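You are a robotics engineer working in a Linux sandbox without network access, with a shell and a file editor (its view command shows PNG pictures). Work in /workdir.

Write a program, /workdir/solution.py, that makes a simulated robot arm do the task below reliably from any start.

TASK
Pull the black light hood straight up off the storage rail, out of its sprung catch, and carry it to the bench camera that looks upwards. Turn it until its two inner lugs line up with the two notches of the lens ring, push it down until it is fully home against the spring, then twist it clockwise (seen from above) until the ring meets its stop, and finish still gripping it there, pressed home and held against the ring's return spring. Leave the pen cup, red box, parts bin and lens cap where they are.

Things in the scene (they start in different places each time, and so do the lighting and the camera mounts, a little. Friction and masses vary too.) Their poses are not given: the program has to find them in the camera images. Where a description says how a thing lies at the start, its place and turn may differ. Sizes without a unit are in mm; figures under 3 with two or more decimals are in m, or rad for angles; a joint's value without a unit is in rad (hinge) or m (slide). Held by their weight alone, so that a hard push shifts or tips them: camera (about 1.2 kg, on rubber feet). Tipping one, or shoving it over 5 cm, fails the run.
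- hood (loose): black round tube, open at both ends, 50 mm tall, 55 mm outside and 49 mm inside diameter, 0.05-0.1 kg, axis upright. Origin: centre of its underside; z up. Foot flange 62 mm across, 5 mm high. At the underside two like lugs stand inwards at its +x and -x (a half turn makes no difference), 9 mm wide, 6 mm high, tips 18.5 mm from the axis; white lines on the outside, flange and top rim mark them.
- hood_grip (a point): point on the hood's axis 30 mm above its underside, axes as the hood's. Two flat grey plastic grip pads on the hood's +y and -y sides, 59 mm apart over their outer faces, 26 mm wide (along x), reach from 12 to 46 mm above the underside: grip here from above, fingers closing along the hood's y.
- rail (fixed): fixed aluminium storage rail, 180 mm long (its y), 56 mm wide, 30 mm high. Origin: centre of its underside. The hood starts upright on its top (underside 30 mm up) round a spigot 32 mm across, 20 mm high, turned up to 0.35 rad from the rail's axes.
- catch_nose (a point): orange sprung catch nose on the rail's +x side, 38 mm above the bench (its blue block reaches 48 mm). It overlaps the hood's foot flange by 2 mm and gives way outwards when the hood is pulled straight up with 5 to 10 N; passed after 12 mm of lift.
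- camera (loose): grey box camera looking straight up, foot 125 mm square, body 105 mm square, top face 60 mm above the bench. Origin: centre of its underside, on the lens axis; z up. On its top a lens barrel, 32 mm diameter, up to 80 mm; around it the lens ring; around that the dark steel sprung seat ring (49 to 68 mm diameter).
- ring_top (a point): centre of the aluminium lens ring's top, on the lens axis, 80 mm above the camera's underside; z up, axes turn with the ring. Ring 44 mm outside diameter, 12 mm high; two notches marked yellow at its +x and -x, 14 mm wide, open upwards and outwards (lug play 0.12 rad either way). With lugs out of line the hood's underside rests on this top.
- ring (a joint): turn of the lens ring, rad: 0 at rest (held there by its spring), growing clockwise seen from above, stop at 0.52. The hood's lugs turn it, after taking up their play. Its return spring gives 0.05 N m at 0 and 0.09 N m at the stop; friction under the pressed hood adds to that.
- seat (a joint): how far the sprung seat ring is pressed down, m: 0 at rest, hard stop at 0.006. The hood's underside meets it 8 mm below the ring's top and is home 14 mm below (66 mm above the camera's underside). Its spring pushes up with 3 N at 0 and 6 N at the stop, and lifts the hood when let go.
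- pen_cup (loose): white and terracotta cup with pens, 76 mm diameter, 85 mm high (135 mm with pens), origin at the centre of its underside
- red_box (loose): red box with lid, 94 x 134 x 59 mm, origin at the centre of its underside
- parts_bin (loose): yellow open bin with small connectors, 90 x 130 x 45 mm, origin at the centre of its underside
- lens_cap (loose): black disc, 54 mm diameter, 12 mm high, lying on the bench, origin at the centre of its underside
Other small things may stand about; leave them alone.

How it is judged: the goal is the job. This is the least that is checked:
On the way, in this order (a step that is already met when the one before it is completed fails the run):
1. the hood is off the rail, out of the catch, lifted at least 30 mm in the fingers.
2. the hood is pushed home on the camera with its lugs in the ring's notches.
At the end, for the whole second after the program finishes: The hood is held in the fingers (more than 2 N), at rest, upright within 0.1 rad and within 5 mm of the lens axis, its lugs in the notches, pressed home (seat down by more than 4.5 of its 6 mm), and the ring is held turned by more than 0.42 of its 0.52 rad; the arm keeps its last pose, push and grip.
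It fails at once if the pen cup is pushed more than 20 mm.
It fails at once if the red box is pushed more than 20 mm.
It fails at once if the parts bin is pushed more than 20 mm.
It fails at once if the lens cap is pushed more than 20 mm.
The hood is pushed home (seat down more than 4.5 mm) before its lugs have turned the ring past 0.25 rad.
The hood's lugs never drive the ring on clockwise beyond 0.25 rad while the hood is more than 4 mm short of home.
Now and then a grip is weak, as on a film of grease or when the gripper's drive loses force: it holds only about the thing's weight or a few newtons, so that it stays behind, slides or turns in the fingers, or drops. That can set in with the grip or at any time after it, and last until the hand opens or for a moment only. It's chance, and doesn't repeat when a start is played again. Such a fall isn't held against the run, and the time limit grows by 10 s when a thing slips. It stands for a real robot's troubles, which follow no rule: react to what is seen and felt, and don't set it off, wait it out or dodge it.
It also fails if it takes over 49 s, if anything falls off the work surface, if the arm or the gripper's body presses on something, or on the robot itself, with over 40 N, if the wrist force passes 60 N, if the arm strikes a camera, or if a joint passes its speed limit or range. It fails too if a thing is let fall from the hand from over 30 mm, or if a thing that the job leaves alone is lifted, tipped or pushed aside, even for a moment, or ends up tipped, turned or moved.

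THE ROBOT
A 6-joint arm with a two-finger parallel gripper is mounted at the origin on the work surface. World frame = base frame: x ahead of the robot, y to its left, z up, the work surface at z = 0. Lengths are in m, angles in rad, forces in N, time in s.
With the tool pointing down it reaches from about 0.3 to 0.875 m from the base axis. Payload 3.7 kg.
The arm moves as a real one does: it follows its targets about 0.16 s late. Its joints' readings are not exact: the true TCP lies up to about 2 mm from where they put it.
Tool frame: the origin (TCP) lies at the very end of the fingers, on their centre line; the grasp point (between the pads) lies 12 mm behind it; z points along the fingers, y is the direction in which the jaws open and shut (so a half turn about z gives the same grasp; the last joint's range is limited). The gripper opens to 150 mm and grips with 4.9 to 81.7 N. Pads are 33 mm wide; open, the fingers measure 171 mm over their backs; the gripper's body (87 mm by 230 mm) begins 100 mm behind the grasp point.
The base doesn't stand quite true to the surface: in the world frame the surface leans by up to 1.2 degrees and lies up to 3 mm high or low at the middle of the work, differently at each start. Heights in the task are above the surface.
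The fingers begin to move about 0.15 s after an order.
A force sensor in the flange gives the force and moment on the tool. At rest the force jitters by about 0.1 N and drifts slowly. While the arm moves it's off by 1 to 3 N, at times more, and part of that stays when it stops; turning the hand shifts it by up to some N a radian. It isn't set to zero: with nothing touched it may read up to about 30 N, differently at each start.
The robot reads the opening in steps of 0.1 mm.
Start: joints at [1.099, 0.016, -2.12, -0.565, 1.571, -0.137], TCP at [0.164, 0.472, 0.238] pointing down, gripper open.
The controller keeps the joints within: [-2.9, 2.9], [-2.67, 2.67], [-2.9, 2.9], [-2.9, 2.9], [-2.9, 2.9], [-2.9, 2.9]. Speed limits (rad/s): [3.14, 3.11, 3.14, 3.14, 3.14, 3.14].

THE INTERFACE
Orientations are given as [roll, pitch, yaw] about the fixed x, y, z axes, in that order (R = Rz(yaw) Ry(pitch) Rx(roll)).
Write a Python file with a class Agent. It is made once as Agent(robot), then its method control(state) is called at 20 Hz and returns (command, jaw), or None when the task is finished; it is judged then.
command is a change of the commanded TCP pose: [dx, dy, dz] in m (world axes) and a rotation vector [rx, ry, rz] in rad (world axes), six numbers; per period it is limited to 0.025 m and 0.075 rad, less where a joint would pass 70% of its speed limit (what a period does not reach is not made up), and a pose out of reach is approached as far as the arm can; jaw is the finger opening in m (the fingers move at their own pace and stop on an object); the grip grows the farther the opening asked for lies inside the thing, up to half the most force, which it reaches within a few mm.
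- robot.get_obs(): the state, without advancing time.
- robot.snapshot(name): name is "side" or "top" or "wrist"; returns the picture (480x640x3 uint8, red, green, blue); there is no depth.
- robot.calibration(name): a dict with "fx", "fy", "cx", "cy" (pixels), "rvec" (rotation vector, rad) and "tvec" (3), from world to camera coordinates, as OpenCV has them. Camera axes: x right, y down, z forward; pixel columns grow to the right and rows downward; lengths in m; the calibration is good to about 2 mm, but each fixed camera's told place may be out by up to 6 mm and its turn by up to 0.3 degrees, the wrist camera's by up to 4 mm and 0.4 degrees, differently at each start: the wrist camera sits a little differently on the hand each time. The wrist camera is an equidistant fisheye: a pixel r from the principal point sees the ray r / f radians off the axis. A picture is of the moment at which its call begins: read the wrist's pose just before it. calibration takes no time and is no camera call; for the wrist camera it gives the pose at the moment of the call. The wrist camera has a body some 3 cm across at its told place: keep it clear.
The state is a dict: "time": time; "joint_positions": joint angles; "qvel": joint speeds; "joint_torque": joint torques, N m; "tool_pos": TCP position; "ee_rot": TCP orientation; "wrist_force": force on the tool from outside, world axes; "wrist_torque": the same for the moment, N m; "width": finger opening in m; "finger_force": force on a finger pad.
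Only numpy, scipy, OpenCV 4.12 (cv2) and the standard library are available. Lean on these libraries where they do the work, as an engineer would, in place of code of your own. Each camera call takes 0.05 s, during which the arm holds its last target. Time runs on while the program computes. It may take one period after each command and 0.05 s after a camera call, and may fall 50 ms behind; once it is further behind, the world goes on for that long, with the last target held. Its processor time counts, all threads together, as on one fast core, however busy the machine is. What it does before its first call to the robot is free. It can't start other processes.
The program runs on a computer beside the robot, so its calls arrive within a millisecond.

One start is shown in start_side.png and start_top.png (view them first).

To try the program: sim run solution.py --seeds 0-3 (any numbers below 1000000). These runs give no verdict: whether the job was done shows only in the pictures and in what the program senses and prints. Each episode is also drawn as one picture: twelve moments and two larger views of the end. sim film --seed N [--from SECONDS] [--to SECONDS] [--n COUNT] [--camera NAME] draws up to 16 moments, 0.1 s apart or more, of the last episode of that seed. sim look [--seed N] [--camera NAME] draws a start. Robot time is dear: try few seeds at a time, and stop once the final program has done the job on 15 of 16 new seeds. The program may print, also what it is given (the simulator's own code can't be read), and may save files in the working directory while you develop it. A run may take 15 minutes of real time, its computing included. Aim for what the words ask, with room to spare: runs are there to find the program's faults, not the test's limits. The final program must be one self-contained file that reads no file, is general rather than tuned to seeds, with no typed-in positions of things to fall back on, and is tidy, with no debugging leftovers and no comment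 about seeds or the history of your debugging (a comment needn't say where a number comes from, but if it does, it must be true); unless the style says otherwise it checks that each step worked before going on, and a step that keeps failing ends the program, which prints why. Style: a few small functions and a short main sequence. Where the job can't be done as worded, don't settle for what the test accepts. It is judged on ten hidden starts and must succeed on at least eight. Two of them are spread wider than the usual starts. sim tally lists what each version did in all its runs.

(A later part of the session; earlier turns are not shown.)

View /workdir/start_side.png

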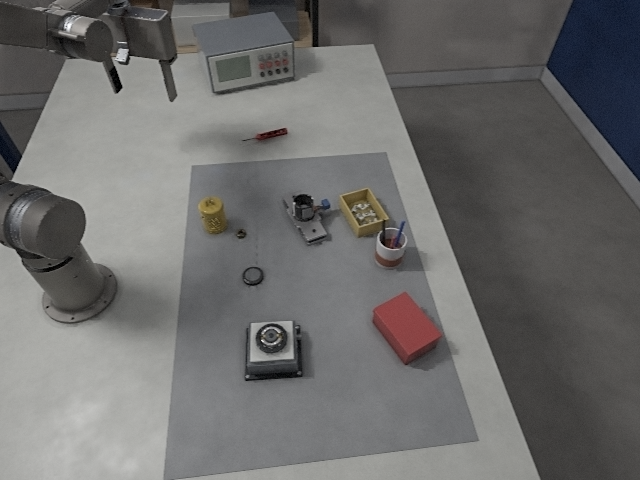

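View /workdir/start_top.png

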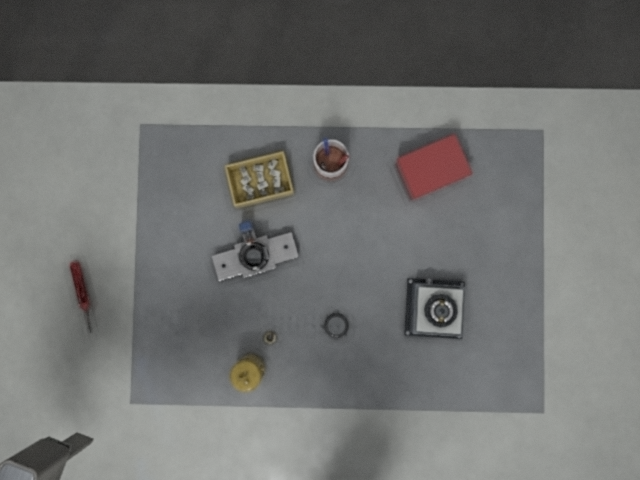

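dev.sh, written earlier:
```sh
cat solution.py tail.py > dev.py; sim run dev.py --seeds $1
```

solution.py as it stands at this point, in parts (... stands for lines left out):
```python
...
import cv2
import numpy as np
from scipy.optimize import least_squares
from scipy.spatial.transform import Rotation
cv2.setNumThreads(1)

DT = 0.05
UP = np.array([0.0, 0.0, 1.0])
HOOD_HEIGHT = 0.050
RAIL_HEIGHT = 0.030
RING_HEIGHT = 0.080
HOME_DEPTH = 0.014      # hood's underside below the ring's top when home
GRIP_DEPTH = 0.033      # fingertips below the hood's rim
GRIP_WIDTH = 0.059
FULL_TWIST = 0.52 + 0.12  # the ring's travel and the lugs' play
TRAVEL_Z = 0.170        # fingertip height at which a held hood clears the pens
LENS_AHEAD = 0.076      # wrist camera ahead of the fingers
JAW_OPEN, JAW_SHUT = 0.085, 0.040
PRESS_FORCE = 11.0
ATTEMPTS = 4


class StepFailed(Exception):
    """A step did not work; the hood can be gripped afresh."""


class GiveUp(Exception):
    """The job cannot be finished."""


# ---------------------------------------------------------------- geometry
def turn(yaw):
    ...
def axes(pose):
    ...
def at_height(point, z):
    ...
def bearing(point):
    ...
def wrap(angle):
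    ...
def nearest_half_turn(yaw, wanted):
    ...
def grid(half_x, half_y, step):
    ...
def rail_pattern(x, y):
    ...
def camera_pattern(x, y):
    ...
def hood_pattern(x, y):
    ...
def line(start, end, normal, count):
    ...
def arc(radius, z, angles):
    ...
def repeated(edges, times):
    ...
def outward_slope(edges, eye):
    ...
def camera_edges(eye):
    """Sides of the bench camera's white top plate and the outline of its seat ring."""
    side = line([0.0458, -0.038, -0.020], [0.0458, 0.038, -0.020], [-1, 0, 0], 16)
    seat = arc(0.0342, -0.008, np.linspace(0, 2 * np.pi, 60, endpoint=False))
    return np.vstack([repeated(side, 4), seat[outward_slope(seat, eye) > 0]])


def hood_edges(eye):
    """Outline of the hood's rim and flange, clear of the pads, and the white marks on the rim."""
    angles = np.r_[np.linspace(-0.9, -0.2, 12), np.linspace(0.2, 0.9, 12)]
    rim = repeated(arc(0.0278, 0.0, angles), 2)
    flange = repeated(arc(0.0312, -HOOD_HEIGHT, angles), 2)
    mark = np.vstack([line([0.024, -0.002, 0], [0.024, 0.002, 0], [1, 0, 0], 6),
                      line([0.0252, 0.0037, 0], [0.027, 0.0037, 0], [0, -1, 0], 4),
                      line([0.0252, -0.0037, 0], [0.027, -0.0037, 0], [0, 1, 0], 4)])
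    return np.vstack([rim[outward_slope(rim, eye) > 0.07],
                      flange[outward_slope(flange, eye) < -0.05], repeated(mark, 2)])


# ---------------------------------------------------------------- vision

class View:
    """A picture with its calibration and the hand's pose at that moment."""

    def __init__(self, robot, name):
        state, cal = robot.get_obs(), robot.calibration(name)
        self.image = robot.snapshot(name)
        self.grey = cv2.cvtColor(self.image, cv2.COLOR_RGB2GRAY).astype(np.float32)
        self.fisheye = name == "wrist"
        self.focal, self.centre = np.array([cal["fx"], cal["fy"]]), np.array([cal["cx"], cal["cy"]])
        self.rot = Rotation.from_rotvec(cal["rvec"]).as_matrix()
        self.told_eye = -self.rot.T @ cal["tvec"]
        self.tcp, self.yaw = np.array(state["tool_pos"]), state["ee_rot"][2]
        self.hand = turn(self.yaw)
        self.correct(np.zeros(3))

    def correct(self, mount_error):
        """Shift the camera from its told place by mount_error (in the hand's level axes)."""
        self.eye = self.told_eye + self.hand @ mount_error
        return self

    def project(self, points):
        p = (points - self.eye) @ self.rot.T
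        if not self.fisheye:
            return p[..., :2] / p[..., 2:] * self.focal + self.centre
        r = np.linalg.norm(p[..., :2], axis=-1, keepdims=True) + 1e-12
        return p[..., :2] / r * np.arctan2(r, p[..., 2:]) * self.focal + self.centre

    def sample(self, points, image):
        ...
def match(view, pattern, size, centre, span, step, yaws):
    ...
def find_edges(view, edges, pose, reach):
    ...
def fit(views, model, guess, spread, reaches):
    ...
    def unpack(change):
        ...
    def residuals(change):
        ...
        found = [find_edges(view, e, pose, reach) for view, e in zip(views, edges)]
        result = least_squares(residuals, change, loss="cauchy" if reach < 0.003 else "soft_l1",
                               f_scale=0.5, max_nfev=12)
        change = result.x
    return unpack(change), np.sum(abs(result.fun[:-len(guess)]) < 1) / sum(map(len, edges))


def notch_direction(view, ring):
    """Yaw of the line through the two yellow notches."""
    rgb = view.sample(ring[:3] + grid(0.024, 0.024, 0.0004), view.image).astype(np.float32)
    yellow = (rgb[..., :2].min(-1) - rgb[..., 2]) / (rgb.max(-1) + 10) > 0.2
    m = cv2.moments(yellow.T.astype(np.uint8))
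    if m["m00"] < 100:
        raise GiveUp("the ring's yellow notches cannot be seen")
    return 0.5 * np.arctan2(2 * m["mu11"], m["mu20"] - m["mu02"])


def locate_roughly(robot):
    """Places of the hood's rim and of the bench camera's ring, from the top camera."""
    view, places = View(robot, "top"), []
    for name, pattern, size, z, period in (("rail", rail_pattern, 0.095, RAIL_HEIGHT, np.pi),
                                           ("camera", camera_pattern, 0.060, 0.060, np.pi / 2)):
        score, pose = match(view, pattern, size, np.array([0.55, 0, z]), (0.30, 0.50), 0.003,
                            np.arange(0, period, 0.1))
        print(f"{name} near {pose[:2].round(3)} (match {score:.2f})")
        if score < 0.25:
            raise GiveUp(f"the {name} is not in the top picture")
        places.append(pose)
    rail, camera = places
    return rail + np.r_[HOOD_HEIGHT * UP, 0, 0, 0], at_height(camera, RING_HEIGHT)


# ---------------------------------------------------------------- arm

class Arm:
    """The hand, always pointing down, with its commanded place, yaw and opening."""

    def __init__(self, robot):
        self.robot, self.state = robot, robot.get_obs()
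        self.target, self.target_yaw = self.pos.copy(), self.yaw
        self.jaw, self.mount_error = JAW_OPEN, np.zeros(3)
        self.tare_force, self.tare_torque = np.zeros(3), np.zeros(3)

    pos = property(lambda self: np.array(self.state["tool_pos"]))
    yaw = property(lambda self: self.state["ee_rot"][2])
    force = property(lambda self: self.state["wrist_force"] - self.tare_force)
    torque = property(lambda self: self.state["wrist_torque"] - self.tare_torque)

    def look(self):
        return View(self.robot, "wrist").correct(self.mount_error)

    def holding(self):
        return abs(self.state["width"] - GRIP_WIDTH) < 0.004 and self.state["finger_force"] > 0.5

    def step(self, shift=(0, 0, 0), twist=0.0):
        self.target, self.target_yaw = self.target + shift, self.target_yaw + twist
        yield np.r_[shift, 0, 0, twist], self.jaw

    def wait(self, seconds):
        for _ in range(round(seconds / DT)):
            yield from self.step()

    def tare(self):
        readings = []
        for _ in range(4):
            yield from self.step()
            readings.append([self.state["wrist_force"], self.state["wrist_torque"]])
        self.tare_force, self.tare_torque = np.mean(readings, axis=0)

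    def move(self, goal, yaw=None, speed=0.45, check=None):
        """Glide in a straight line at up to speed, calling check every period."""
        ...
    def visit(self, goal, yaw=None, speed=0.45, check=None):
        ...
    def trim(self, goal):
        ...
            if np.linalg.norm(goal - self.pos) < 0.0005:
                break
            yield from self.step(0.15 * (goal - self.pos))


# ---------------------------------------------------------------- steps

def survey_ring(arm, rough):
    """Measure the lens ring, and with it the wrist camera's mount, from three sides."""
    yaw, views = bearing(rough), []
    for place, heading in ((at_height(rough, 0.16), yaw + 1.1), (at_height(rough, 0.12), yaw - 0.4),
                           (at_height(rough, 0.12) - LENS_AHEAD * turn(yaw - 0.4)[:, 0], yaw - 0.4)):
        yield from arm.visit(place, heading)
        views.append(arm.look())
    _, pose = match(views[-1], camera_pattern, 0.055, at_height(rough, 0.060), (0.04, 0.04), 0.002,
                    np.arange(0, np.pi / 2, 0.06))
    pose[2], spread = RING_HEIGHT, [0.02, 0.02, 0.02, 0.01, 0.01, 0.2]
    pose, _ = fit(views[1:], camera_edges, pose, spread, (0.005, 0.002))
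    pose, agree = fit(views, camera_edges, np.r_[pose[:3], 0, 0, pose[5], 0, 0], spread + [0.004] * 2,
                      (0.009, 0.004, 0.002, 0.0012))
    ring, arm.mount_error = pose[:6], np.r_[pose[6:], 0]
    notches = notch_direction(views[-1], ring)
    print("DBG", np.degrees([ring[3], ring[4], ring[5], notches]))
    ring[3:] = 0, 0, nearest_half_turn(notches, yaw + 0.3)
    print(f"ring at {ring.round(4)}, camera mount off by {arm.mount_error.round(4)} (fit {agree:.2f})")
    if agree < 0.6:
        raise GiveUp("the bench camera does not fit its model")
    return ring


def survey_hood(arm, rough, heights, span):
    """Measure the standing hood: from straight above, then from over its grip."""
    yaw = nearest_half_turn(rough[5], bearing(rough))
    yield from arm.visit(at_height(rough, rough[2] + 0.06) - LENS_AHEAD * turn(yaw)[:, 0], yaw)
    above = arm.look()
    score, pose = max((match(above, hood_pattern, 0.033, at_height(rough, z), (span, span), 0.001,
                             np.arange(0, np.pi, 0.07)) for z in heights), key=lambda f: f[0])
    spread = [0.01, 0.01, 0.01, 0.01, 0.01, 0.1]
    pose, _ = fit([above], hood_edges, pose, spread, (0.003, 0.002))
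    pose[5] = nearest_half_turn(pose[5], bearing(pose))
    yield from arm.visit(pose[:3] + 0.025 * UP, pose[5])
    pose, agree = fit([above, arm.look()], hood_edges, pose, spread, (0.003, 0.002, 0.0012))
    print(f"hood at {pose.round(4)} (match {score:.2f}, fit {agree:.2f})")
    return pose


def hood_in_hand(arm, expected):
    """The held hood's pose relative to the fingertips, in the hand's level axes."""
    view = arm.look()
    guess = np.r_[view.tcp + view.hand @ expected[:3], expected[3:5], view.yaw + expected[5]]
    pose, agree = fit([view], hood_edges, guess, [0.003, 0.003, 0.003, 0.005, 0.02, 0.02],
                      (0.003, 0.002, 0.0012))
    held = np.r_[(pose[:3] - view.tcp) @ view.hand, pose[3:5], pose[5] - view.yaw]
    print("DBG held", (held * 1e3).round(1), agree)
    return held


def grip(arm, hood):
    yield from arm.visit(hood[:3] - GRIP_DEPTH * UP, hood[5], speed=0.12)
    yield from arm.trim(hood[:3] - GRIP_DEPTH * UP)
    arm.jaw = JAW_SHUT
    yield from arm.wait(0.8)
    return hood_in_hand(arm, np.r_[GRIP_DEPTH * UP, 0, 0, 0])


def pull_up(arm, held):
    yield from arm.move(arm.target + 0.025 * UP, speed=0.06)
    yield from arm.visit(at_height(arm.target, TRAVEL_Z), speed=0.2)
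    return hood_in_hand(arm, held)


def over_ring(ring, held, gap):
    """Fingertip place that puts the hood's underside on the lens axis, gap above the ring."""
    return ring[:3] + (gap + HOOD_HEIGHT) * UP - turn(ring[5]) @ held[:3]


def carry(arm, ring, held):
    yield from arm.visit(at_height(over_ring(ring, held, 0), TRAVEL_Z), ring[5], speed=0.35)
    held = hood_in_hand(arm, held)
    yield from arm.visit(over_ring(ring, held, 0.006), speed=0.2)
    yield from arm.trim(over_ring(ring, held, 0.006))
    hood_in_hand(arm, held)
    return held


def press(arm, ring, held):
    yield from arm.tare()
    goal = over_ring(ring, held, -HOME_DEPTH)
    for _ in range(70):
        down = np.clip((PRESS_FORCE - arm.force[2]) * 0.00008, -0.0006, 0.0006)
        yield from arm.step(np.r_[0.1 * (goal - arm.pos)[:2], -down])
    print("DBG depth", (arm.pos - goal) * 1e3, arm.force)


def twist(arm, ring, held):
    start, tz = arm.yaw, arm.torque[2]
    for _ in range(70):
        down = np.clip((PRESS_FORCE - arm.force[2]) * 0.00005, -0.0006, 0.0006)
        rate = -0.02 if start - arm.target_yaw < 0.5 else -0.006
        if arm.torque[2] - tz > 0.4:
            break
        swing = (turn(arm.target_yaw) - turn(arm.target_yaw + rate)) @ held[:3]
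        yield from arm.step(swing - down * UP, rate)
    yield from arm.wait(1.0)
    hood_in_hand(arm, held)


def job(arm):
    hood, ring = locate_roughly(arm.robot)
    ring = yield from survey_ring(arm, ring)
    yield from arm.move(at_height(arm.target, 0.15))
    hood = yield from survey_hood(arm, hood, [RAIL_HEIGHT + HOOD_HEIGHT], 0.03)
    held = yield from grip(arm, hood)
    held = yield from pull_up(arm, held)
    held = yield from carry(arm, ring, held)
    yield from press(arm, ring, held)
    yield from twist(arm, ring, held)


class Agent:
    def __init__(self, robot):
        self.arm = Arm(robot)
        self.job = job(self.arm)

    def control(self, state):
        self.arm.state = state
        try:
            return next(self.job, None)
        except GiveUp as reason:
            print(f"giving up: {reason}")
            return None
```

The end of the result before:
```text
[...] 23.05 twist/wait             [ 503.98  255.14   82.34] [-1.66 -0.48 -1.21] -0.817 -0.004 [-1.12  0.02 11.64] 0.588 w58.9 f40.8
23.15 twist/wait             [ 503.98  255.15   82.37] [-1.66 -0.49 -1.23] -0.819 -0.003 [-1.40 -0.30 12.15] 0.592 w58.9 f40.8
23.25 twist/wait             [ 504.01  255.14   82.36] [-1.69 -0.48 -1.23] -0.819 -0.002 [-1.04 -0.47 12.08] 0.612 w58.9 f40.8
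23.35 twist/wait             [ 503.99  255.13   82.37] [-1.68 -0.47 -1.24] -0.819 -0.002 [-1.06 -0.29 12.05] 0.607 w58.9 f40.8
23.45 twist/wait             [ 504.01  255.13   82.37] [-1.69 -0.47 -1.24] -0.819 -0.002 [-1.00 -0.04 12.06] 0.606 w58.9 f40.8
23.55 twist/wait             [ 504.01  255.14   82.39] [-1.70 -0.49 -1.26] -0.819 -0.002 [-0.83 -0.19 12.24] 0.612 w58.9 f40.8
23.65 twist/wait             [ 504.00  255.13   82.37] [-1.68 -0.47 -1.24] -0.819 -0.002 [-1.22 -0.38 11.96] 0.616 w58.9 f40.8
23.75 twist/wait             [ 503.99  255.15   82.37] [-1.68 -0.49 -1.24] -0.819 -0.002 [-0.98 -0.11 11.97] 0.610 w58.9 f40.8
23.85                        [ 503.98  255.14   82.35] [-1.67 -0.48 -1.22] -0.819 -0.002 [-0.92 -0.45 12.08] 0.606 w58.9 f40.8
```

```bash
cd /workdir; cat > ih.py <<'E'
import pickle,sys,numpy as np,cv2
import solution as S
class F:
    def __init__(s,p): s.p=p
    def get_obs(s): return s.p[1]
    def calibration(s,n): return s.p[2]
    def snapshot(s,n): return s.p[3]
def views(f): return [S.View(F(p),p[0]) for p in pickle.load(open(f,'rb'))[1]]
if __name__=='__main__':
    V=views(sys.argv[1])[6:]
    I=[cv2.resize(v.image[215:385,225:385,::-1],None,fx=4,fy=4,interpolation=cv2.INTER_CUBIC) for v in V]
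    while len(I)%3: I.append(I[0]*0)
    cv2.imwrite('m.png',np.vstack([np.hstack(I[i:i+3]) for i in range(0,len(I),3)]))
E
python3 ih.py d/r2342668.pkl
```

View /workdir/m.png

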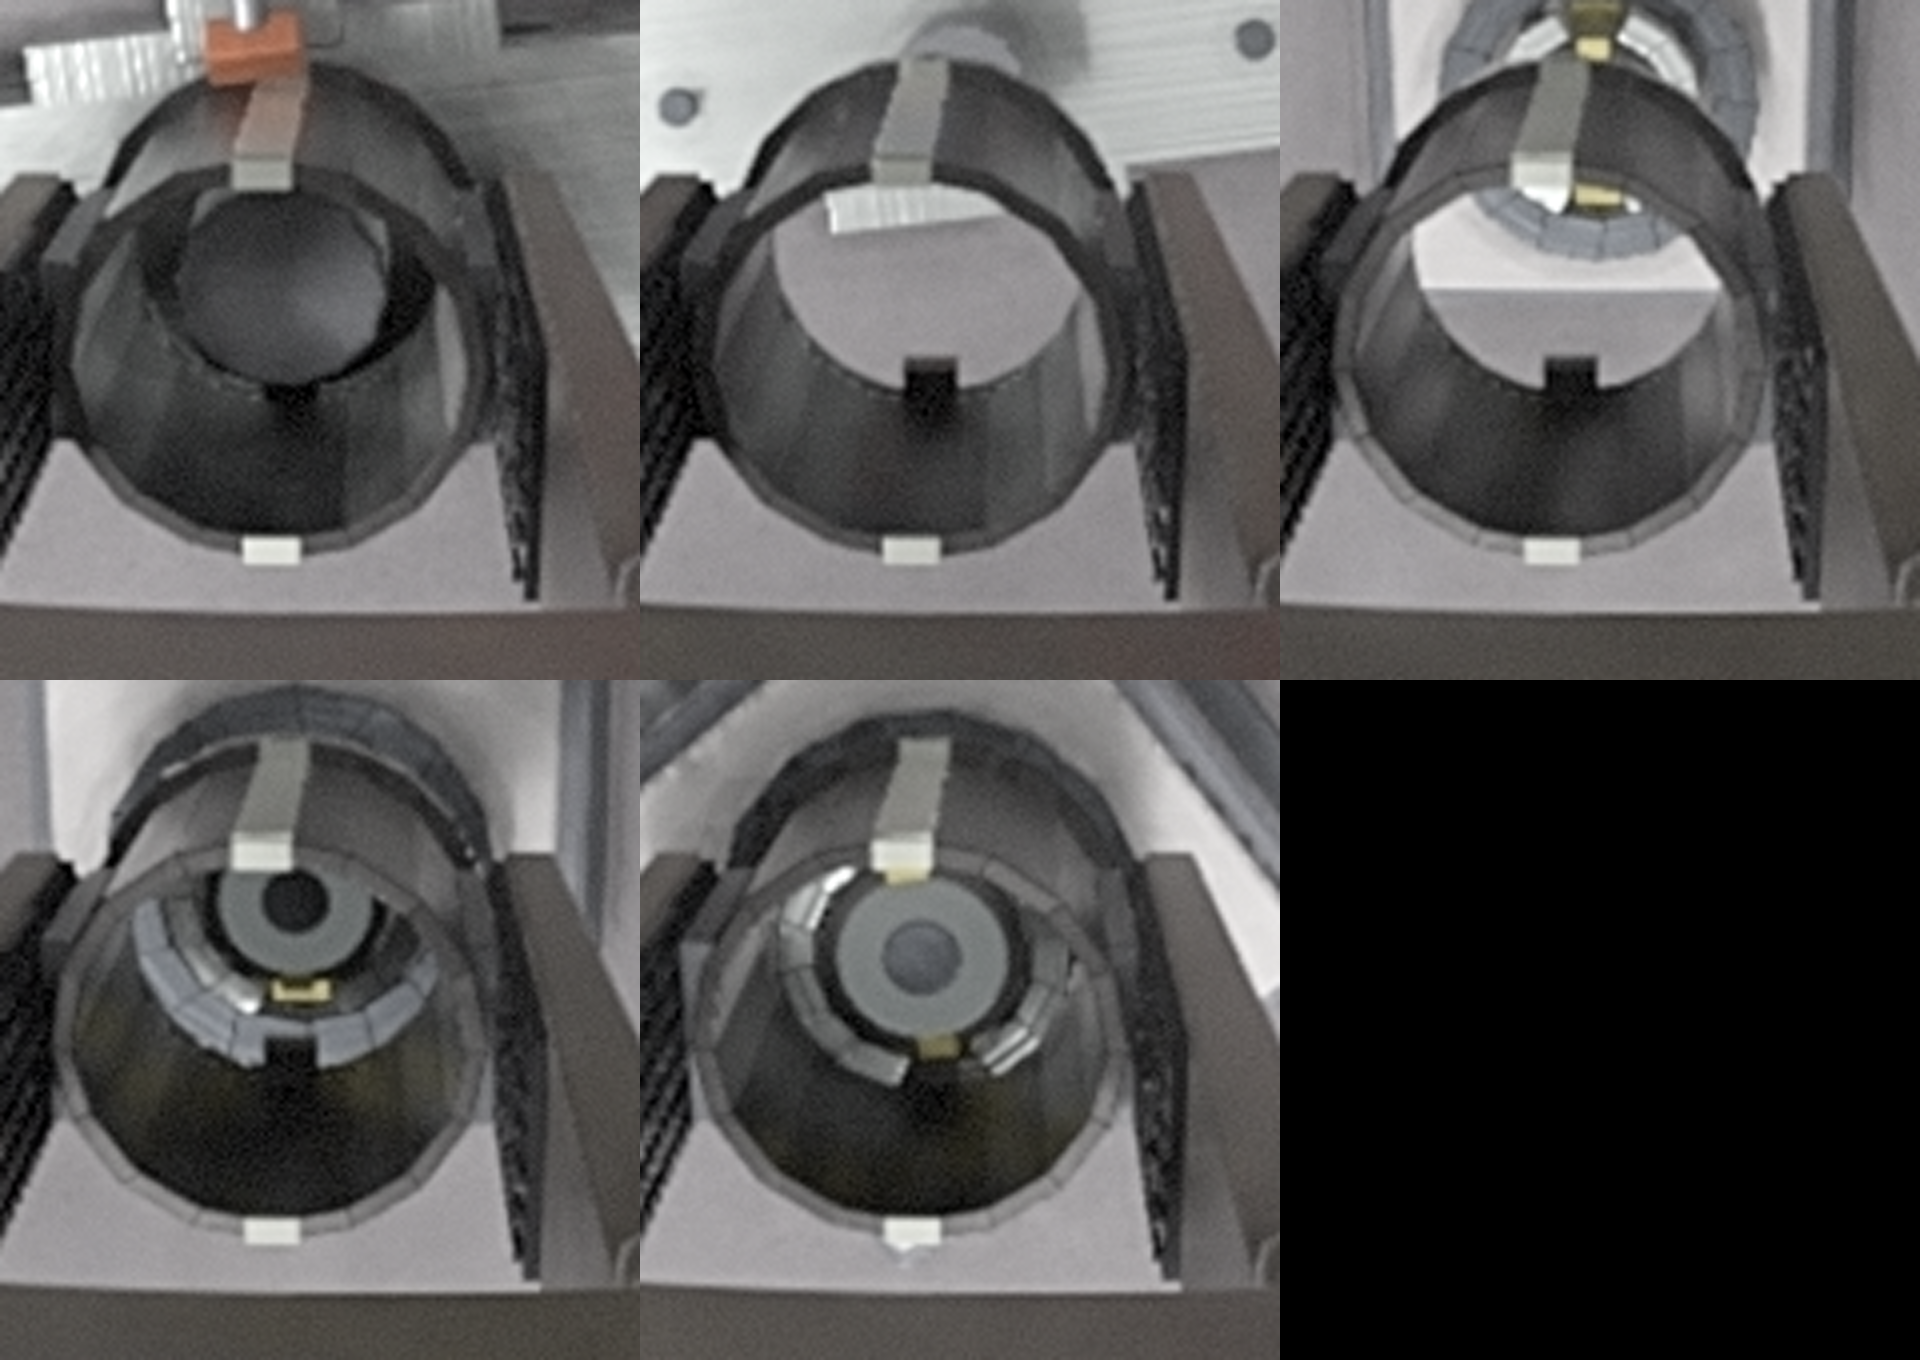

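```bash
cd /workdir; python3 - <<'E'
s=open('solution.py').read()

s=s.replace('''HOME_DEPTH = 0.014      # hood's underside below the ring's top when home
GRIP_DEPTH = 0.033      # fingertips below the hood's rim
GRIP_WIDTH = 0.059
FULL_TWIST = 0.52 + 0.12  # the ring's travel and the lugs' play
TRAVEL_Z = 0.170        # fingertip height at which a held hood clears the pens
LENS_AHEAD = 0.076      # wrist camera ahead of the fingers
JAW_OPEN, JAW_SHUT = 0.085, 0.040
PRESS_FORCE = 11.0
ATTEMPTS = 4


class StepFailed(Exception):
    """A step did not work; the hood can be gripped afresh."""
''','''SEAT_DEPTH = 0.008      # hood's underside below the ring's top when it meets the seat
HOME_DEPTH = 0.014      # the same when it is home
RING_TRAVEL = 0.52
LUG_PLAY = 0.12
GRIP_DEPTH = 0.032      # fingertips below the hood's rim
GRIP_WIDTH = 0.059
TRAVEL_Z = 0.165        # fingertip height at which a held hood clears the pens
LENS_AHEAD = 0.076      # wrist camera ahead of the fingers
JAW_OPEN, JAW_SHUT = 0.078, 0.040
FIRM_GRIP = 20.0        # least pad force of a sound grip
PRESS_FORCE = 13.0
HOME_FORCE = 8.0        # more than the seat's spring gives, so the seat is on its stop
ATTEMPTS = 5


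class StepFailed(Exception):
    """A step did not work; the hood has to be found and gripped afresh."""


class SlippedOnSeat(StepFailed):
    """The grip gave way with the hood already over the lens ring."""
''')

a=s.index('def hood_edges');b=s.index('# ---------------------------------------------------------------- vision')
s=s[:a]+'''def hood_edges(eye):
    """Outline of the hood's rim and flange, clear of the pads, and the white marks on the rim."""
    angles = np.r_[np.linspace(-0.9, -0.2, 12), np.linspace(0.2, 0.9, 12)]
    rim = repeated(arc(0.0278, 0.0, angles), 2)
    flange = repeated(arc(0.0312, -HOOD_HEIGHT, angles), 2)
    ends = repeated(line([0.024, -0.002, 0], [0.024, 0.002, 0], [1, 0, 0], 8), 2)
    sides = repeated(np.vstack([line([0.0252, y, 0], [0.027, y, 0], [0, -np.sign(y), 0], 4)
                                for y in (-0.0037, 0.0037)]), 2)
    return np.vstack([rim[outward_slope(rim, eye) > 0.07], flange[outward_slope(flange, eye) < -0.05],
                      ends[outward_slope(ends, eye) > 0], sides])


def lifted_hood_edges(eye):
    """The hood's edges, and the outline of the gap through its bore, with the wrist camera at +x."""
    angles = np.r_[np.linspace(-0.7, -0.3, 6), np.linspace(0.3, 0.7, 6)]
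    bore = np.vstack([arc(0.0247, 0.0, angles), arc(0.0247, -HOOD_HEIGHT, angles + np.pi)])
    return np.vstack([hood_edges(eye), bore * [1, 1, 1, -1, -1, -1]])


'''+s[b:]

a=s.index('def locate_roughly');b=s.index('# ---------------------------------------------------------------- arm')
s=s[:a]+'''def locate_roughly(top, name, pattern, size, z, symmetry):
    """Pose of a thing's top face in the top camera's picture."""
    score, pose = match(top, pattern, size, np.array([0.55, 0, z]), (0.30, 0.50), 0.003,
                        np.arange(0, symmetry, 0.1))
    print(f"{name} near {pose[:2].round(3)} (match {score:.2f})")
    if score < 0.25:
        raise GiveUp(f"the {name} is not in the top picture")
    return pose


def free_spot(top, near):
    """A bare place on the bench, well within reach and not far from near."""
    step = 0.003
    patch = np.array([0.5, 0, 0.02]) + grid(0.35, 0.55, step)
    outlines = cv2.Canny(cv2.GaussianBlur(top.sample(patch, top.image), (0, 0), 1), 25, 50)
    room = cv2.distanceTransform(255 - outlines, cv2.DIST_L2, 5) * step
    merit = np.minimum(room, 0.12) - 0.1 * np.linalg.norm((patch - near)[..., :2], axis=-1)
    reach = np.linalg.norm(patch[..., :2], axis=-1)
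    merit[(reach < 0.40) | (reach > 0.66) | (abs(patch[..., 1]) > 0.40)] = -np.inf
    return patch[np.unravel_index(merit.argmax(), merit.shape)]


'''+s[b:]

s=s.replace('''    def holding(self):
        return abs(self.state["width"] - GRIP_WIDTH) < 0.004 and self.state["finger_force"] > 0.5
''','''    def holding(self):
        return abs(self.state["width"] - GRIP_WIDTH) < 0.002

    def holding_firmly(self):
        return self.holding() and self.state["finger_force"] > FIRM_GRIP

    def check_grip(self):
        if not self.holding_firmly():
            raise StepFailed(f"the grip gave way (opening {self.state['width'] * 1000:.1f} mm, "
                             f"{self.state['finger_force']:.1f} N)")

    def check_clear(self):
        if self.force[2] > 10:
            raise StepFailed("the fingers came down on something")
''')
s=s.replace('''    def tare(self):''','''    def halt(self):
        """Take back the part of the commanded motion that the arm has not yet made."""
        yield from self.step(np.clip(self.pos - self.target, -0.014, 0.014),
                             np.clip(wrap(self.yaw - self.target_yaw), -0.07, 0.07))

    def open(self):
        self.jaw = JAW_OPEN
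        yield from self.wait(0.5)

    def tare(self):''')

a=s.index('def survey_ring');b=s.index('class Agent')
s=s[:a]+'''def survey_ring(arm, rough):
    """Measure the lens ring, and with it the wrist camera's mount, from three sides."""
    first, last, views = bearing(rough) + 1.1, bearing(rough) - 0.4, []
    for place, yaw in ((at_height(rough, 0.16), first), (at_height(rough, 0.12), last),
                       (at_height(rough, 0.12) - LENS_AHEAD * turn(last)[:, 0], last)):
        yield from arm.visit(place, yaw)
        views.append(arm.look())
    _, pose = match(views[-1], camera_pattern, 0.055, rough[:3], (0.04, 0.04), 0.002,
                    np.arange(0, np.pi / 2, 0.06))
    pose[2], spread = RING_HEIGHT, [0.02, 0.02, 0.02, 0.01, 0.01, 0.2]
    pose, _ = fit(views[1:], camera_edges, pose, spread, (0.005, 0.002))
    pose, agree = fit(views, camera_edges, np.r_[pose[:3], 0, 0, pose[5], 0, 0], spread + [0.004] * 2,
                      (0.009, 0.004, 0.002, 0.0012))
    if agree < 0.6:
        raise GiveUp(f"the bench camera does not fit its model (fit {agree:.2f})")
    arm.mount_error = np.r_[pose[6:], 0]
    ring = np.r_[pose[:3], 0, 0, nearest_half_turn(notch_direction(views[-1], pose), bearing(pose) + 0.3)]
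    print(f"ring at {ring[:3].round(4)}, yaw {ring[5]:.3f} (fit {agree:.2f}); "
          f"wrist camera off by {arm.mount_error[:2].round(4)}")
    return ring


def spot_hood(arm, near, heights, span):
    """Put the wrist camera straight above the hood; return that view and the hood's rough pose."""
    yaw = nearest_half_turn(near[5], bearing(near))
    yield from arm.move(at_height(arm.target, TRAVEL_Z))
    for _ in range(3):
        yield from arm.visit(at_height(near, TRAVEL_Z) - LENS_AHEAD * turn(yaw)[:, 0], yaw)
        view, previous = arm.look(), near
        _, near = max((match(view, hood_pattern, 0.033, at_height(near, z), (span, span), 0.0012,
                             np.arange(0, np.pi, 0.08)) for z in heights), key=lambda f: f[0])
        if np.linalg.norm((near - previous)[:2]) < 0.025:
            break
        span = 0.04
    return view, near


def survey_hood(arm, near, heights, span):
    """Measure the standing hood: from straight above, then from over its grip."""
    above, pose = yield from spot_hood(arm, near, heights, span)
    pose, agree = fit([above], hood_edges, pose, [0.01, 0.01, 0.005, 0.01, 0.01, 0.1], (0.003, 0.002))
    if agree < 0.5:
        raise GiveUp(f"no upright hood is seen near {near[:2].round(3)} (fit {agree:.2f})")
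    pose[5] = nearest_half_turn(pose[5], bearing(pose))
    yield from arm.move(at_height(arm.target + (pose[:3] - arm.target) / 2, TRAVEL_Z), pose[5])
    yield from arm.visit(pose[:3] + 0.025 * UP, pose[5])
    pose, agree = fit([above, arm.look()], hood_edges, pose, [0.01, 0.01, 0.01, 0.02, 0.02, 0.1],
                      (0.004, 0.002, 0.0012))
    print(f"hood at {pose[:3].round(4)}, yaw {pose[5]:.3f} (fit {agree:.2f})")
    if agree < 0.5:
        raise StepFailed("the two pictures of the hood disagree")
    return pose


def fit_in_hand(arm, model, held, spread):
    """Fit the hood between the fingers; held and the result are poses in the hand's level axes."""
    view = arm.look()
    view.to_hand_axes()
    return fit([view], model, held, spread, (0.003, 0.002, 0.0012))


def has_slipped(arm, held, in_air):
    """Whether the hood has slid since it was gripped or, in the air, hangs askew."""
    model, tilt = (lifted_hood_edges, 0.05) if in_air else (hood_edges, 1e-4)
    pose, agree = fit_in_hand(arm, model, held, [1e-5, 0.001, 0.005, 1e-4, tilt, 0.02])
    slide = pose[2] - held[2]
    print(f"in hand: slid {slide * 1000:.1f} mm, tilt {pose[4]:.3f} (fit {agree:.2f})")
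    return agree < 0.4 or abs(slide) > 0.0025 or abs(pose[4]) > 0.06


def grip(arm, hood):
    """Grip the hood by its pads; return its pose in the hand."""
    place = hood[:3] - GRIP_DEPTH * UP
    yield from arm.tare()
    yield from arm.visit(place, hood[5], speed=0.08, check=arm.check_clear)
    yield from arm.trim(place)
    arm.jaw = JAW_SHUT
    yield from arm.wait(0.6)
    arm.check_grip()
    held, agree = fit_in_hand(arm, hood_edges, np.r_[0, 0, hood[2] - arm.pos[2], 0, 0, 0],
                              [0.003, 0.003, 1e-5, 1e-4, 1e-4, 0.02])
    print(f"gripped, rim at {(held[:3] * 1000).round(1)} mm from the fingertips (fit {agree:.2f})")
    return held


def over_ring(ring, held, gap):
    """Fingertip place that puts the hood's underside on the lens axis, gap above the ring."""
    return ring[:3] + (gap + HOOD_HEIGHT) * UP - turn(ring[5]) @ held[:3]


def carry(arm, ring, held):
    """Pull the hood straight up and bring it, lugs lined up, to just above the ring."""
    yield from arm.move(arm.target + 0.035 * UP, speed=0.07, check=arm.check_grip)
    for place, yaw in ((arm.target, None), (over_ring(ring, held, 0), ring[5])):
        yield from arm.visit(at_height(place, TRAVEL_Z), yaw, speed=0.3, check=arm.check_grip)
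        if has_slipped(arm, held, in_air=True):
            raise StepFailed("the hood has moved in the fingers")
    yield from arm.visit(over_ring(ring, held, 0.006), speed=0.15, check=arm.check_grip)


def yield_to_force(arm):
    """The shift that keeps up the downward push and gives way to sideways force."""
    sideways = arm.force[:2] - np.clip(arm.force[:2], -3, 3)
    return np.clip(np.r_[sideways * 3e-5, (arm.force[2] - PRESS_FORCE) * 5e-5], -0.0006, 0.0006)


def push_down(arm, home):
    """Descend on the line through home until the push is met; return the height above home."""
    met = 0
    for _ in range(120):
        steer = 0.1 * (home - arm.pos) * [1, 1, 0] if arm.force[2] < 2 else 0
        yield from arm.step(yield_to_force(arm) + steer)
        met = met + 1 if arm.force[2] > HOME_FORCE + 1 else 0
        if not arm.holding_firmly() or arm.pos[2] < home[2] - 0.005:
            break
        if met >= 8:
            return arm.pos[2] - home[2]
    raise SlippedOnSeat("the grip does not bear the push")


def press_home(arm, ring, held):
    """Push the hood home; should it stand on the ring's top, try a little to each side."""
    for nudge in 0.0015 * np.array([[0, 0, 0], [1, 0, 0], [-1, 0, 0], [0, 1, 0], [0, -1, 0]]):
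        nudge = turn(ring[5]) @ nudge
        yield from arm.trim(at_height(over_ring(ring, held, 0) + nudge, arm.pos[2]))
        yield from arm.tare()
        short = yield from push_down(arm, over_ring(ring, held, -HOME_DEPTH) + nudge)
        print(f"pushing with {arm.force[2]:.1f} N, {short * 1000:.1f} mm above the expected home")
        if has_slipped(arm, held, in_air=False):
            raise SlippedOnSeat("the hood slid in the fingers under the push")
        if short < 0.004:
            return
        yield from arm.visit(over_ring(ring, held, 0.003), speed=0.05)
    raise GiveUp("the hood does not go down over the ring")


def twist(arm, ring, held):
    """Turn the pressed hood clockwise until the torque rises at the stop, and hold it there."""
    height, torques = arm.pos[2], []

    def press_and_turn(angle):
        swing = (turn(arm.target_yaw) - turn(arm.target_yaw + angle)) @ held[:3]
        yield from arm.step(yield_to_force(arm) + swing, angle)
        if not arm.holding_firmly() or arm.force[2] < HOME_FORCE or arm.pos[2] < height - 0.002:
            raise SlippedOnSeat(f"the hood is no longer pressed home ({arm.force[2]:.1f} N)")

    while ring[5] - arm.target_yaw < RING_TRAVEL:
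        yield from press_and_turn(-0.015)
        torques.append(arm.torque[2])
    running = np.median(torques[-8:])
    while arm.torque[2] < running + 0.1:
        yield from press_and_turn(-0.005)
        if ring[5] - arm.target_yaw > RING_TRAVEL + 2 * LUG_PLAY + 0.08:
            raise SlippedOnSeat("the ring's stop was not felt")
    yield from press_and_turn(0.5 * wrap(arm.yaw - arm.target_yaw))
    for _ in range(10):
        yield from press_and_turn(0.0)
    turned = wrap(ring[5] - arm.yaw)
    print(f"turned {turned:.3f} rad; torque {arm.torque[2]:.2f} N m ({running:.2f} before the stop), "
          f"push {arm.force[2]:.1f} N")
    if turned < RING_TRAVEL or arm.torque[2] < running + 0.03 or has_slipped(arm, held, in_air=False):
        raise SlippedOnSeat("the hood is not held against the stop")
    yield from press_and_turn(0.0)


def release_on_seat(arm, ring):
    """Turn back and let go; return the pose in which the seat's spring leaves the hood."""
    yield from arm.halt()
    yield from arm.move(arm.target, ring[5])
    yield from arm.open()
    return ring + np.r_[(HOOD_HEIGHT - SEAT_DEPTH) * UP, 0, 0, 0]


def put_down(arm, place):
    """Stand the hood, wherever it sits in the fingers, on the bench at place."""
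    for goal in (at_height(arm.target, TRAVEL_Z), at_height(place, TRAVEL_Z), place + 0.055 * UP):
        yield from arm.move(goal, speed=0.3, check=arm.check_holding)
    yield from arm.wait(0.2)
    yield from arm.tare()
    while arm.force[2] < 3 and arm.pos[2] > place[2] + 0.012 and arm.holding():
        yield from arm.step(-0.001 * UP)
    yield from arm.halt()


def let_go(arm, top, bench_z):
    """Free the hand, first putting down a hood that has been lifted; return where to look for it."""
    if arm.holding() and arm.pos[2] > arm.grip_height + 0.012:
        try:
            yield from put_down(arm, at_height(free_spot(top, arm.pos), bench_z))
        except StepFailed as trouble:
            print(trouble)
    near = np.r_[arm.target, 0, 0, arm.yaw]
    yield from arm.halt()
    yield from arm.open()
    return near


def job(arm):
    top = View(arm.robot, "top")
    near = locate_roughly(top, "rail", rail_pattern, 0.095, RAIL_HEIGHT, np.pi)
    ring = yield from survey_ring(arm, locate_roughly(top, "camera", camera_pattern, 0.06, 0.06, np.pi / 2))
    bench_z = ring[2] - RING_HEIGHT
    stands, span, seated = [RAIL_HEIGHT], 0.03, None
    for _ in range(ATTEMPTS):
        try:
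            if seated is None:
                hood = yield from survey_hood(arm, near, bench_z + HOOD_HEIGHT + np.array(stands), span)
                held = yield from grip(arm, hood)
                yield from carry(arm, ring, held)
            else:
                held = yield from grip(arm, seated)
            yield from press_home(arm, ring, held)
            yield from twist(arm, ring, held)
            print("done: the hood is held home against the ring's stop")
            return
        except SlippedOnSeat as trouble:
            print(f"{arm.state['time']:.1f} s: {trouble}; gripping again")
            seated = yield from release_on_seat(arm, ring)
        except StepFailed as trouble:
            print(f"{arm.state['time']:.1f} s: {trouble}; starting over")
            near = yield from let_go(arm, top, bench_z)
            stands, span, seated = [0.0, RAIL_HEIGHT, RING_HEIGHT - SEAT_DEPTH], 0.11, None
    raise GiveUp(f"{ATTEMPTS} attempts failed")


'''+s[b:]
s=s.replace('''    def project(self''','''    def to_hand_axes(self):
        """From now on take points relative to the fingertips, in the hand's level axes."""
        self.eye, self.rot = (self.eye - self.tcp) @ self.hand, self.rot @ self.hand

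    def project(self''')
s=s.replace('''self.tcp, self.yaw = np.array(state["tool_pos"]), state["ee_rot"][2]
        self.hand = turn(self.yaw)''','''self.tcp, self.hand = np.array(state["tool_pos"]), turn(state["ee_rot"][2])''')
s=s.replace('''    def check_grip(self):''','''    def check_holding(self):
        if not self.holding():
            raise StepFailed("the hood has left the fingers")

    def check_grip(self):''')
s=s.replace("        self.tare_force, self.tare_torque = np.zeros(3), np.zeros(3)\n","        self.tare_force, self.tare_torque = np.zeros(3), np.zeros(3)\n        self.grip_height = np.inf\n")
s=s.replace("    arm.jaw = JAW_SHUT\n","    arm.jaw, arm.grip_height = JAW_SHUT, place[2]\n")
open('solution.py','w').write(s)
E
cat > t4.py <<'E'
from ih import *
V=views('d/r2342668.pkl')[6:]
class A:
    def __init__(s,v): s.v=v
    def look(s): return s.v.correct(np.array([.0011,-.0031,0]))
h,q=S.fit_in_hand(A(V[0]),S.hood_edges,np.r_[0,0,.0333,0,0,0],[0.003, 0.003, 1e-5, 1e-4, 1e-4, 0.02]);print((h*1e3).round(1),q)
for i,air in((1,1),(2,1),(3,0),(4,0)):
  for dz,dp in((0,0),(.003,0),(-.003,0),(.008,0),(-.008,0),(.02,0)):
    v=views('d/r2342668.pkl')[6+i]
    print(i,dz,end=' ');print(S.has_slipped(A(v),h+[0,0,dz,0,dp,0],air))
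import time
top=views('d/r2342668.pkl')[0];t=time.time();print(S.free_spot(top,np.array([.5,-.12,0])),S.free_spot(top,np.array([.5,.25,0])),time.time()-t)
E
python3 t4.py
```

```text
[-0.6 -0.1 33.3 -0.   0.  -2.3] 0.7571428571428571
1 0 in hand: slid -0.9 mm, tilt 0.027 (fit 0.95)
False
1 0.003 in hand: slid -4.0 mm, tilt 0.028 (fit 0.95)
True
1 -0.003 in hand: slid 2.0 mm, tilt 0.027 (fit 0.97)
False
1 0.008 in hand: slid -9.0 mm, tilt 0.027 (fit 0.95)
True
1 -0.008 in hand: slid 0.8 mm, tilt 0.060 (fit 0.61)
False
1 0.02 in hand: slid 1.6 mm, tilt 0.010 (fit 0.22)
True
2 0 in hand: slid -0.6 mm, tilt 0.029 (fit 0.88)
False
2 0.003 in hand: slid -3.6 mm, tilt 0.028 (fit 0.90)
True
2 -0.003 in hand: slid -4.2 mm, tilt 0.066 (fit 0.67)
True
2 0.008 in hand: slid -4.6 mm, tilt 0.014 (fit 0.32)
True
2 -0.008 in hand: slid 0.6 mm, tilt 0.067 (fit 0.68)
True
2 0.02 in hand: slid 3.5 mm, tilt -0.076 (fit 0.29)
True
3 0 in hand: slid 0.3 mm, tilt 0.000 (fit 0.71)
False
3 0.003 in hand: slid -2.7 mm, tilt 0.000 (fit 0.71)
True
3 -0.003 in hand: slid -3.2 mm, tilt 0.000 (fit 0.56)
True
3 0.008 in hand: slid 1.3 mm, tilt -0.000 (fit 0.44)
False
3 -0.008 in hand: slid 1.8 mm, tilt 0.000 (fit 0.57)
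False
3 0.02 in hand: slid -0.2 mm, tilt 0.000 (fit 0.23)
True
4 0 in hand: slid 0.2 mm, tilt 0.000 (fit 0.76)
False
4 0.003 in hand: slid -2.8 mm, tilt 0.000 (fit 0.79)
True
4 -0.003 in hand: slid -3.2 mm, tilt 0.000 (fit 0.50)
True
4 0.008 in hand: slid -1.6 mm, tilt 0.000 (fit 0.36)
True
4 -0.008 in hand: slid 1.9 mm, tilt 0.000 (fit 0.47)
False
4 0.02 in hand: slid -3.3 mm, tilt 0.000 (fit 0.37)
True
[ 0.362 -0.207  0.02 ] [0.566 0.066 0.02 ] 0.023923397064208984
```

```bash
cd /workdir; python3 - <<'E'
s=open('solution.py').read()
a=s.index('def fit_in_hand');b=s.index('def grip(')
s=s[:a]+'''def recheck_hood(arm, held, in_air):
    """The hood's present pose in the hand, or None if it has slid or hangs askew."""
    view = arm.look().in_hand_axes()
    model, tilt = (lifted_hood_edges, 0.05) if in_air else (hood_edges, 1e-4)
    guess = held + np.r_[best_slide(view, model, held) * UP, 0, 0, 0]
    pose, agree = fit([view], model, guess, [1e-5, 0.001, 0.003, 1e-4, tilt, 0.02], (0.002, 0.0012))
    slide = pose[2] - held[2]
    print(f"in hand: slid {slide * 1000:.1f} mm, tilt {pose[4]:.3f} (fit {agree:.2f})")
    return pose if agree > 0.4 and abs(slide) < 0.003 and abs(pose[4]) < 0.06 else None


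'''+s[b:]
s=s.replace('''def notch_direction''','''def best_slide(view, model, pose):
    """The vertical shift of pose at which the model's edges lie on the strongest contrast."""
    edges, slides = model(view.eye - pose[:3]), np.arange(-0.030, 0.015, 0.0005)
    normals = edges[:, 3:] @ axes(pose).T
    points = edges[:, :3] @ axes(pose).T + pose[:3] + slides[:, None, None] * UP
    bright, dark = (view.sample(points + side * normals, view.grey) for side in (0.0006, -0.0006))
    return slides[np.clip(bright - dark, -40, 40).mean(1).argmax()]


def notch_direction''')
s=s.replace("def to_hand_axes","def in_hand_axes").replace("self.rot @ self.hand\n","self.rot @ self.hand\n        return self\n")
s=s.replace('''fit_in_hand(arm, hood_edges, np.r_[0, 0, hood[2] - arm.pos[2], 0, 0, 0],
                              [0.003, 0.003, 1e-5, 1e-4, 1e-4, 0.02])''','''fit([arm.look().in_hand_axes()], hood_edges, np.r_[0, 0, hood[2] - arm.pos[2], 0, 0, 0],
                      [0.003, 0.003, 1e-5, 1e-4, 0.02, 0.02], (0.003, 0.002, 0.0012))''')
s=s.replace('''return its pose in the hand."""''','''return its pose from the fingertips, in the hand's level axes."""''')
s=s.replace('''def over_ring''','''def underside(hood):
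    return hood[:3] - HOOD_HEIGHT * axes(hood)[:, 2]


def over_ring''')
s=s.replace("ring[:3] + (gap + HOOD_HEIGHT) * UP - turn(ring[5]) @ held[:3]","ring[:3] + gap * UP - turn(ring[5]) @ underside(held)")
s=s.replace('''        if has_slipped(arm, held, in_air=True):
            raise StepFailed("the hood has moved in the fingers")
    yield from arm.visit(over_ring(ring, held, 0.006), speed=0.15, check=arm.check_grip)
''','''        held = recheck_hood(arm, held, in_air=True)
        if held is None:
            raise StepFailed("the hood has moved in the fingers")
    yield from arm.visit(over_ring(ring, held, 0.006), speed=0.15, check=arm.check_grip)
    return held
''')
s=s.replace("if has_slipped(arm, held, in_air=False):","if recheck_hood(arm, held, in_air=False) is None:")
s=s.replace('''running + 0.03 or has_slipped(arm, held, in_air=False):
        raise SlippedOnSeat("the hood is not held against the stop")
''','''running + 0.03:
        raise SlippedOnSeat("the hood is not held against the stop")
    if recheck_hood(arm, held, in_air=False) is None:
        raise SlippedOnSeat("the hood slid in the fingers during the twist")
''')
s=s.replace("angle)) @ held[:3]","angle)) @ underside(held)")
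s=s.replace("                yield from carry(","                held = yield from carry(")
open('solution.py','w').write(s)
E
cat > t4.py <<'E'
from ih import *
V=views('d/r2342668.pkl')[6:]
class A:
    def __init__(s,v): s.v=v
    def look(s): return s.v.correct(np.array([.0011,-.0031,0]))
h,q=S.fit([A(V[0]).look().in_hand_axes()],S.hood_edges,np.r_[0,0,.0333,0,0,0],[0.003, 0.003, 1e-5, 1e-4, .02, 0.02],(.003,.002,.0012));print((h*1e3).round(1),q)
for i,air in((1,1),(2,1),(3,0),(4,0)):
  for dz,dp in((0,0),(0,-.05),(.003,0),(-.003,0),(.008,0),(-.008,0),(.02,0)):
    v=views('d/r2342668.pkl')[6+i]
    print(i,dz,end=' ');S.recheck_hood(A(v),h+[0,0,dz,0,dp,0],air)
E
python3 t4.py; sh dev.sh 2-5
```

```text
[ 0.  -0.  33.3  0.  34.6 -0. ] 0.9565217391304348
1 0 in hand: slid -0.2 mm, tilt 0.034 (fit 0.99)
1 0 in hand: slid -0.3 mm, tilt 0.036 (fit 0.99)
1 0.003 in hand: slid -3.2 mm, tilt 0.034 (fit 0.99)
1 -0.003 in hand: slid 2.8 mm, tilt 0.034 (fit 0.99)
1 0.008 in hand: slid -8.2 mm, tilt 0.034 (fit 0.99)
1 -0.008 in hand: slid 7.8 mm, tilt 0.034 (fit 0.99)
1 0.02 in hand: slid -20.2 mm, tilt 0.034 (fit 0.99)
2 0 in hand: slid 0.1 mm, tilt 0.037 (fit 0.91)
2 0 in hand: slid 0.2 mm, tilt 0.037 (fit 0.91)
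2 0.003 in hand: slid -2.9 mm, tilt 0.037 (fit 0.91)
2 -0.003 in hand: slid 3.1 mm, tilt 0.037 (fit 0.91)
2 0.008 in hand: slid -7.9 mm, tilt 0.037 (fit 0.91)
2 -0.008 in hand: slid 8.1 mm, tilt 0.037 (fit 0.91)
2 0.02 in hand: slid -19.9 mm, tilt 0.037 (fit 0.91)
3 0 in hand: slid 0.5 mm, tilt 0.035 (fit 1.00)
3 0 in hand: slid 1.5 mm, tilt -0.015 (fit 0.71)
3 0.003 in hand: slid -2.5 mm, tilt 0.035 (fit 1.00)
3 -0.003 in hand: slid 3.5 mm, tilt 0.035 (fit 1.00)
3 0.008 in hand: slid -7.5 mm, tilt 0.035 (fit 1.00)
3 -0.008 in hand: slid 8.5 mm, tilt 0.035 (fit 1.00)
3 0.02 in hand: slid -19.5 mm, tilt 0.035 (fit 1.00)
4 0 in hand: slid 0.3 mm, tilt 0.035 (fit 0.90)
4 0 in hand: slid 1.5 mm, tilt -0.015 (fit 0.70)
4 0.003 in hand: slid -2.7 mm, tilt 0.035 (fit 0.90)
4 -0.003 in hand: slid 3.3 mm, tilt 0.035 (fit 0.90)
4 0.008 in hand: slid -7.7 mm, tilt 0.035 (fit 0.90)
4 -0.008 in hand: slid 8.3 mm, tilt 0.035 (fit 0.90)
4 0.02 in hand: slid -19.7 mm, tilt 0.035 (fit 0.90)
seed 2: ran (24.76 s, 0.11 s of it while the program computed)
  peaks (forces smoothed over 0.04 s; joint_speed as a share of its limit): {'wrist_N': 17.25, 'joint_speed': 0.37}
  printed:
    rail near [0.508 0.18 ] (match 0.57)
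    camera near [ 0.535 -0.111] (match 0.82)
    ring at [ 0.5278 -0.1109  0.0738], yaw -0.716 (fit 0.94); wrist camera off by [0.0021 0.0006]
    hood at [0.5027 0.1769 0.0773], yaw -0.533 (fit 0.99)
    gripped, rim at [-0.2  0.2 32.1] mm from the fingertips (fit 0.94)
    in hand: slid 0.1 mm, tilt 0.025 (fit 0.90)
    in hand: slid 0.1 mm, tilt 0.026 (fit 0.80)
    pushing with 17.3 N, 0.0 mm above the expected home
    in hand: slid 0.1 mm, tilt 0.026 (fit 0.83)
    turned 0.650 rad; torque 0.27 N m (0.14 before the stop), push 10.8 N
    in hand: slid -0.0 mm, tilt 0.026 (fit 0.84)
    done: the hood is held home against the ring's stop
    /workdir/d/r2363344.pkl
seed 3: ran (25.92 s, 0.12 s of it while the program computed)
  peaks (forces smoothed over 0.04 s; joint_speed as a share of its limit): {'wrist_N': 18.5, 'joint_speed': 0.37}
  printed:
    rail near [ 0.484 -0.279] (match 0.45)
    camera near [0.502 0.123] (match 0.78)
    ring at [0.5002 0.1261 0.0756], yaw -0.542 (fit 0.93); wrist camera off by [-0.0008 -0.0007]
    hood at [ 0.4802 -0.2746  0.0716], yaw 0.055 (fit 0.97)
    gripped, rim at [-0.1 -0.3 32.2] mm from the fingertips (fit 0.96)
    in hand: slid -0.1 mm, tilt -0.003 (fit 0.96)
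    in hand: slid -0.1 mm, tilt 0.004 (fit 0.89)
    pushing with 16.7 N, -1.2 mm above the expected home
    in hand: slid 0.3 mm, tilt 0.004 (fit 0.84)
    turned 0.651 rad; torque 0.25 N m (0.14 before the stop), push 12.1 N
    in hand: slid 0.3 mm, tilt 0.004 (fit 0.89)
    done: the hood is held home against the ring's stop
    /workdir/d/r2363270.pkl
seed 4: ran (27.45 s)
  peaks (forces smoothed over 0.04 s; joint_speed as a share of its limit): {'wrist_N': 19.32, 'joint_speed': 0.39}
  printed:
    rail near [0.646 0.222] (match 0.70)
    camera near [ 0.496 -0.3  ] (match 0.71)
    ring at [ 0.5025 -0.2991  0.0797], yaw -0.526 (fit 0.95); wrist camera off by [-0.0013 -0.0005]
    hood at [0.6474 0.2202 0.075 ], yaw -0.546 (fit 0.96)
    gripped, rim at [-0.2  0.  32.1] mm from the fingertips (fit 0.86)
    in hand: slid -0.2 mm, tilt 0.030 (fit 0.95)
    in hand: slid -0.1 mm, tilt 0.034 (fit 0.85)
    pushing with 18.8 N, -1.0 mm above the expected home
    in hand: slid 0.4 mm, tilt 0.034 (fit 0.87)
    turned 0.636 rad; torque 0.27 N m (0.20 before the stop), push 11.2 N
    in hand: slid 0.6 mm, tilt 0.034 (fit 0.97)
    done: the hood is held home against the ring's stop
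    /workdir/d/r2363406.pkl
seed 5: ran (43.77 s, 0.07 s of it while the program computed)
  peaks (forces smoothed over 0.04 s; joint_speed as a share of its limit): {'wrist_N': 19.57, 'joint_speed': 0.37}
  printed:
    rail near [ 0.373 -0.273] (match 0.69)
    camera near [0.484 0.168] (match 0.79)
    ring at [0.4838 0.1659 0.0773], yaw -0.730 (fit 0.96); wrist camera off by [-0.0039  0.0009]
    hood at [ 0.3749 -0.2738  0.0697], yaw -0.302 (fit 0.98)
    gripped, rim at [-0.1  0.  32.1] mm from the fingertips (fit 0.91)
    in hand: slid 0.0 mm, tilt 0.029 (fit 0.82)
    in hand: slid 0.5 mm, tilt 0.032 (fit 0.81)
    pushing with 14.3 N, 0.4 mm above the expected home
    in hand: slid 0.1 mm, tilt 0.032 (fit 0.87)
    20.2 s: the hood is no longer pressed home (7.6 N); gripping again
    gripped, rim at [ 0.4  0.1 31.8] mm from the fingertips (fit 0.92)
    pushing with 16.8 N, -0.0 mm above the expected home
    in hand: slid 0.2 mm, tilt -0.058 (fit 0.75)
    27.9 s: the hood is no longer pressed home (7.3 N); gripping again
    gripped, rim at [ 3.2 -0.2 31.8] mm from the fingertips (fit 0.71)
    pushing with 15.9 N, -0.1 mm above the expected home
    in hand: slid 6.2 mm, tilt 0.005 (fit 0.90)
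    33.0 s: the hood slid in the fingers under the push; gripping again
    gripped, rim at [ 2.8 -0.1 31.8] mm from the fingertips (fit 0.71)
    pushing with 16.0 N, -0.1 mm above the expected home
    in hand: slid 6.6 mm, tilt 0.003 (fit 0.81)
    37.3 s: the hood slid in the fingers under the push; gripping again
    gripped, rim at [ 0.6 -0.  31.8] mm from the fingertips (fit 0.75)
    pushing with 15.6 N, -0.1 mm above the expected home
    in hand: slid 6.4 mm, tilt -0.045 (fit 0.66)
    41.7 s: the hood slid in the fingers under the push; gripping again
    giving up: 5 attempts failed
    /workdir/d/r2365943.pkl
seed 2 drawn, picture: /workdir/pics/film_11_2.png
seed 3 drawn, picture: /workdir/pics/film_11_3.png
seed 4 drawn, picture: /workdir/pics/film_11_4.png
seed 5 drawn, picture: /workdir/pics/film_11_5.png
4 run
```

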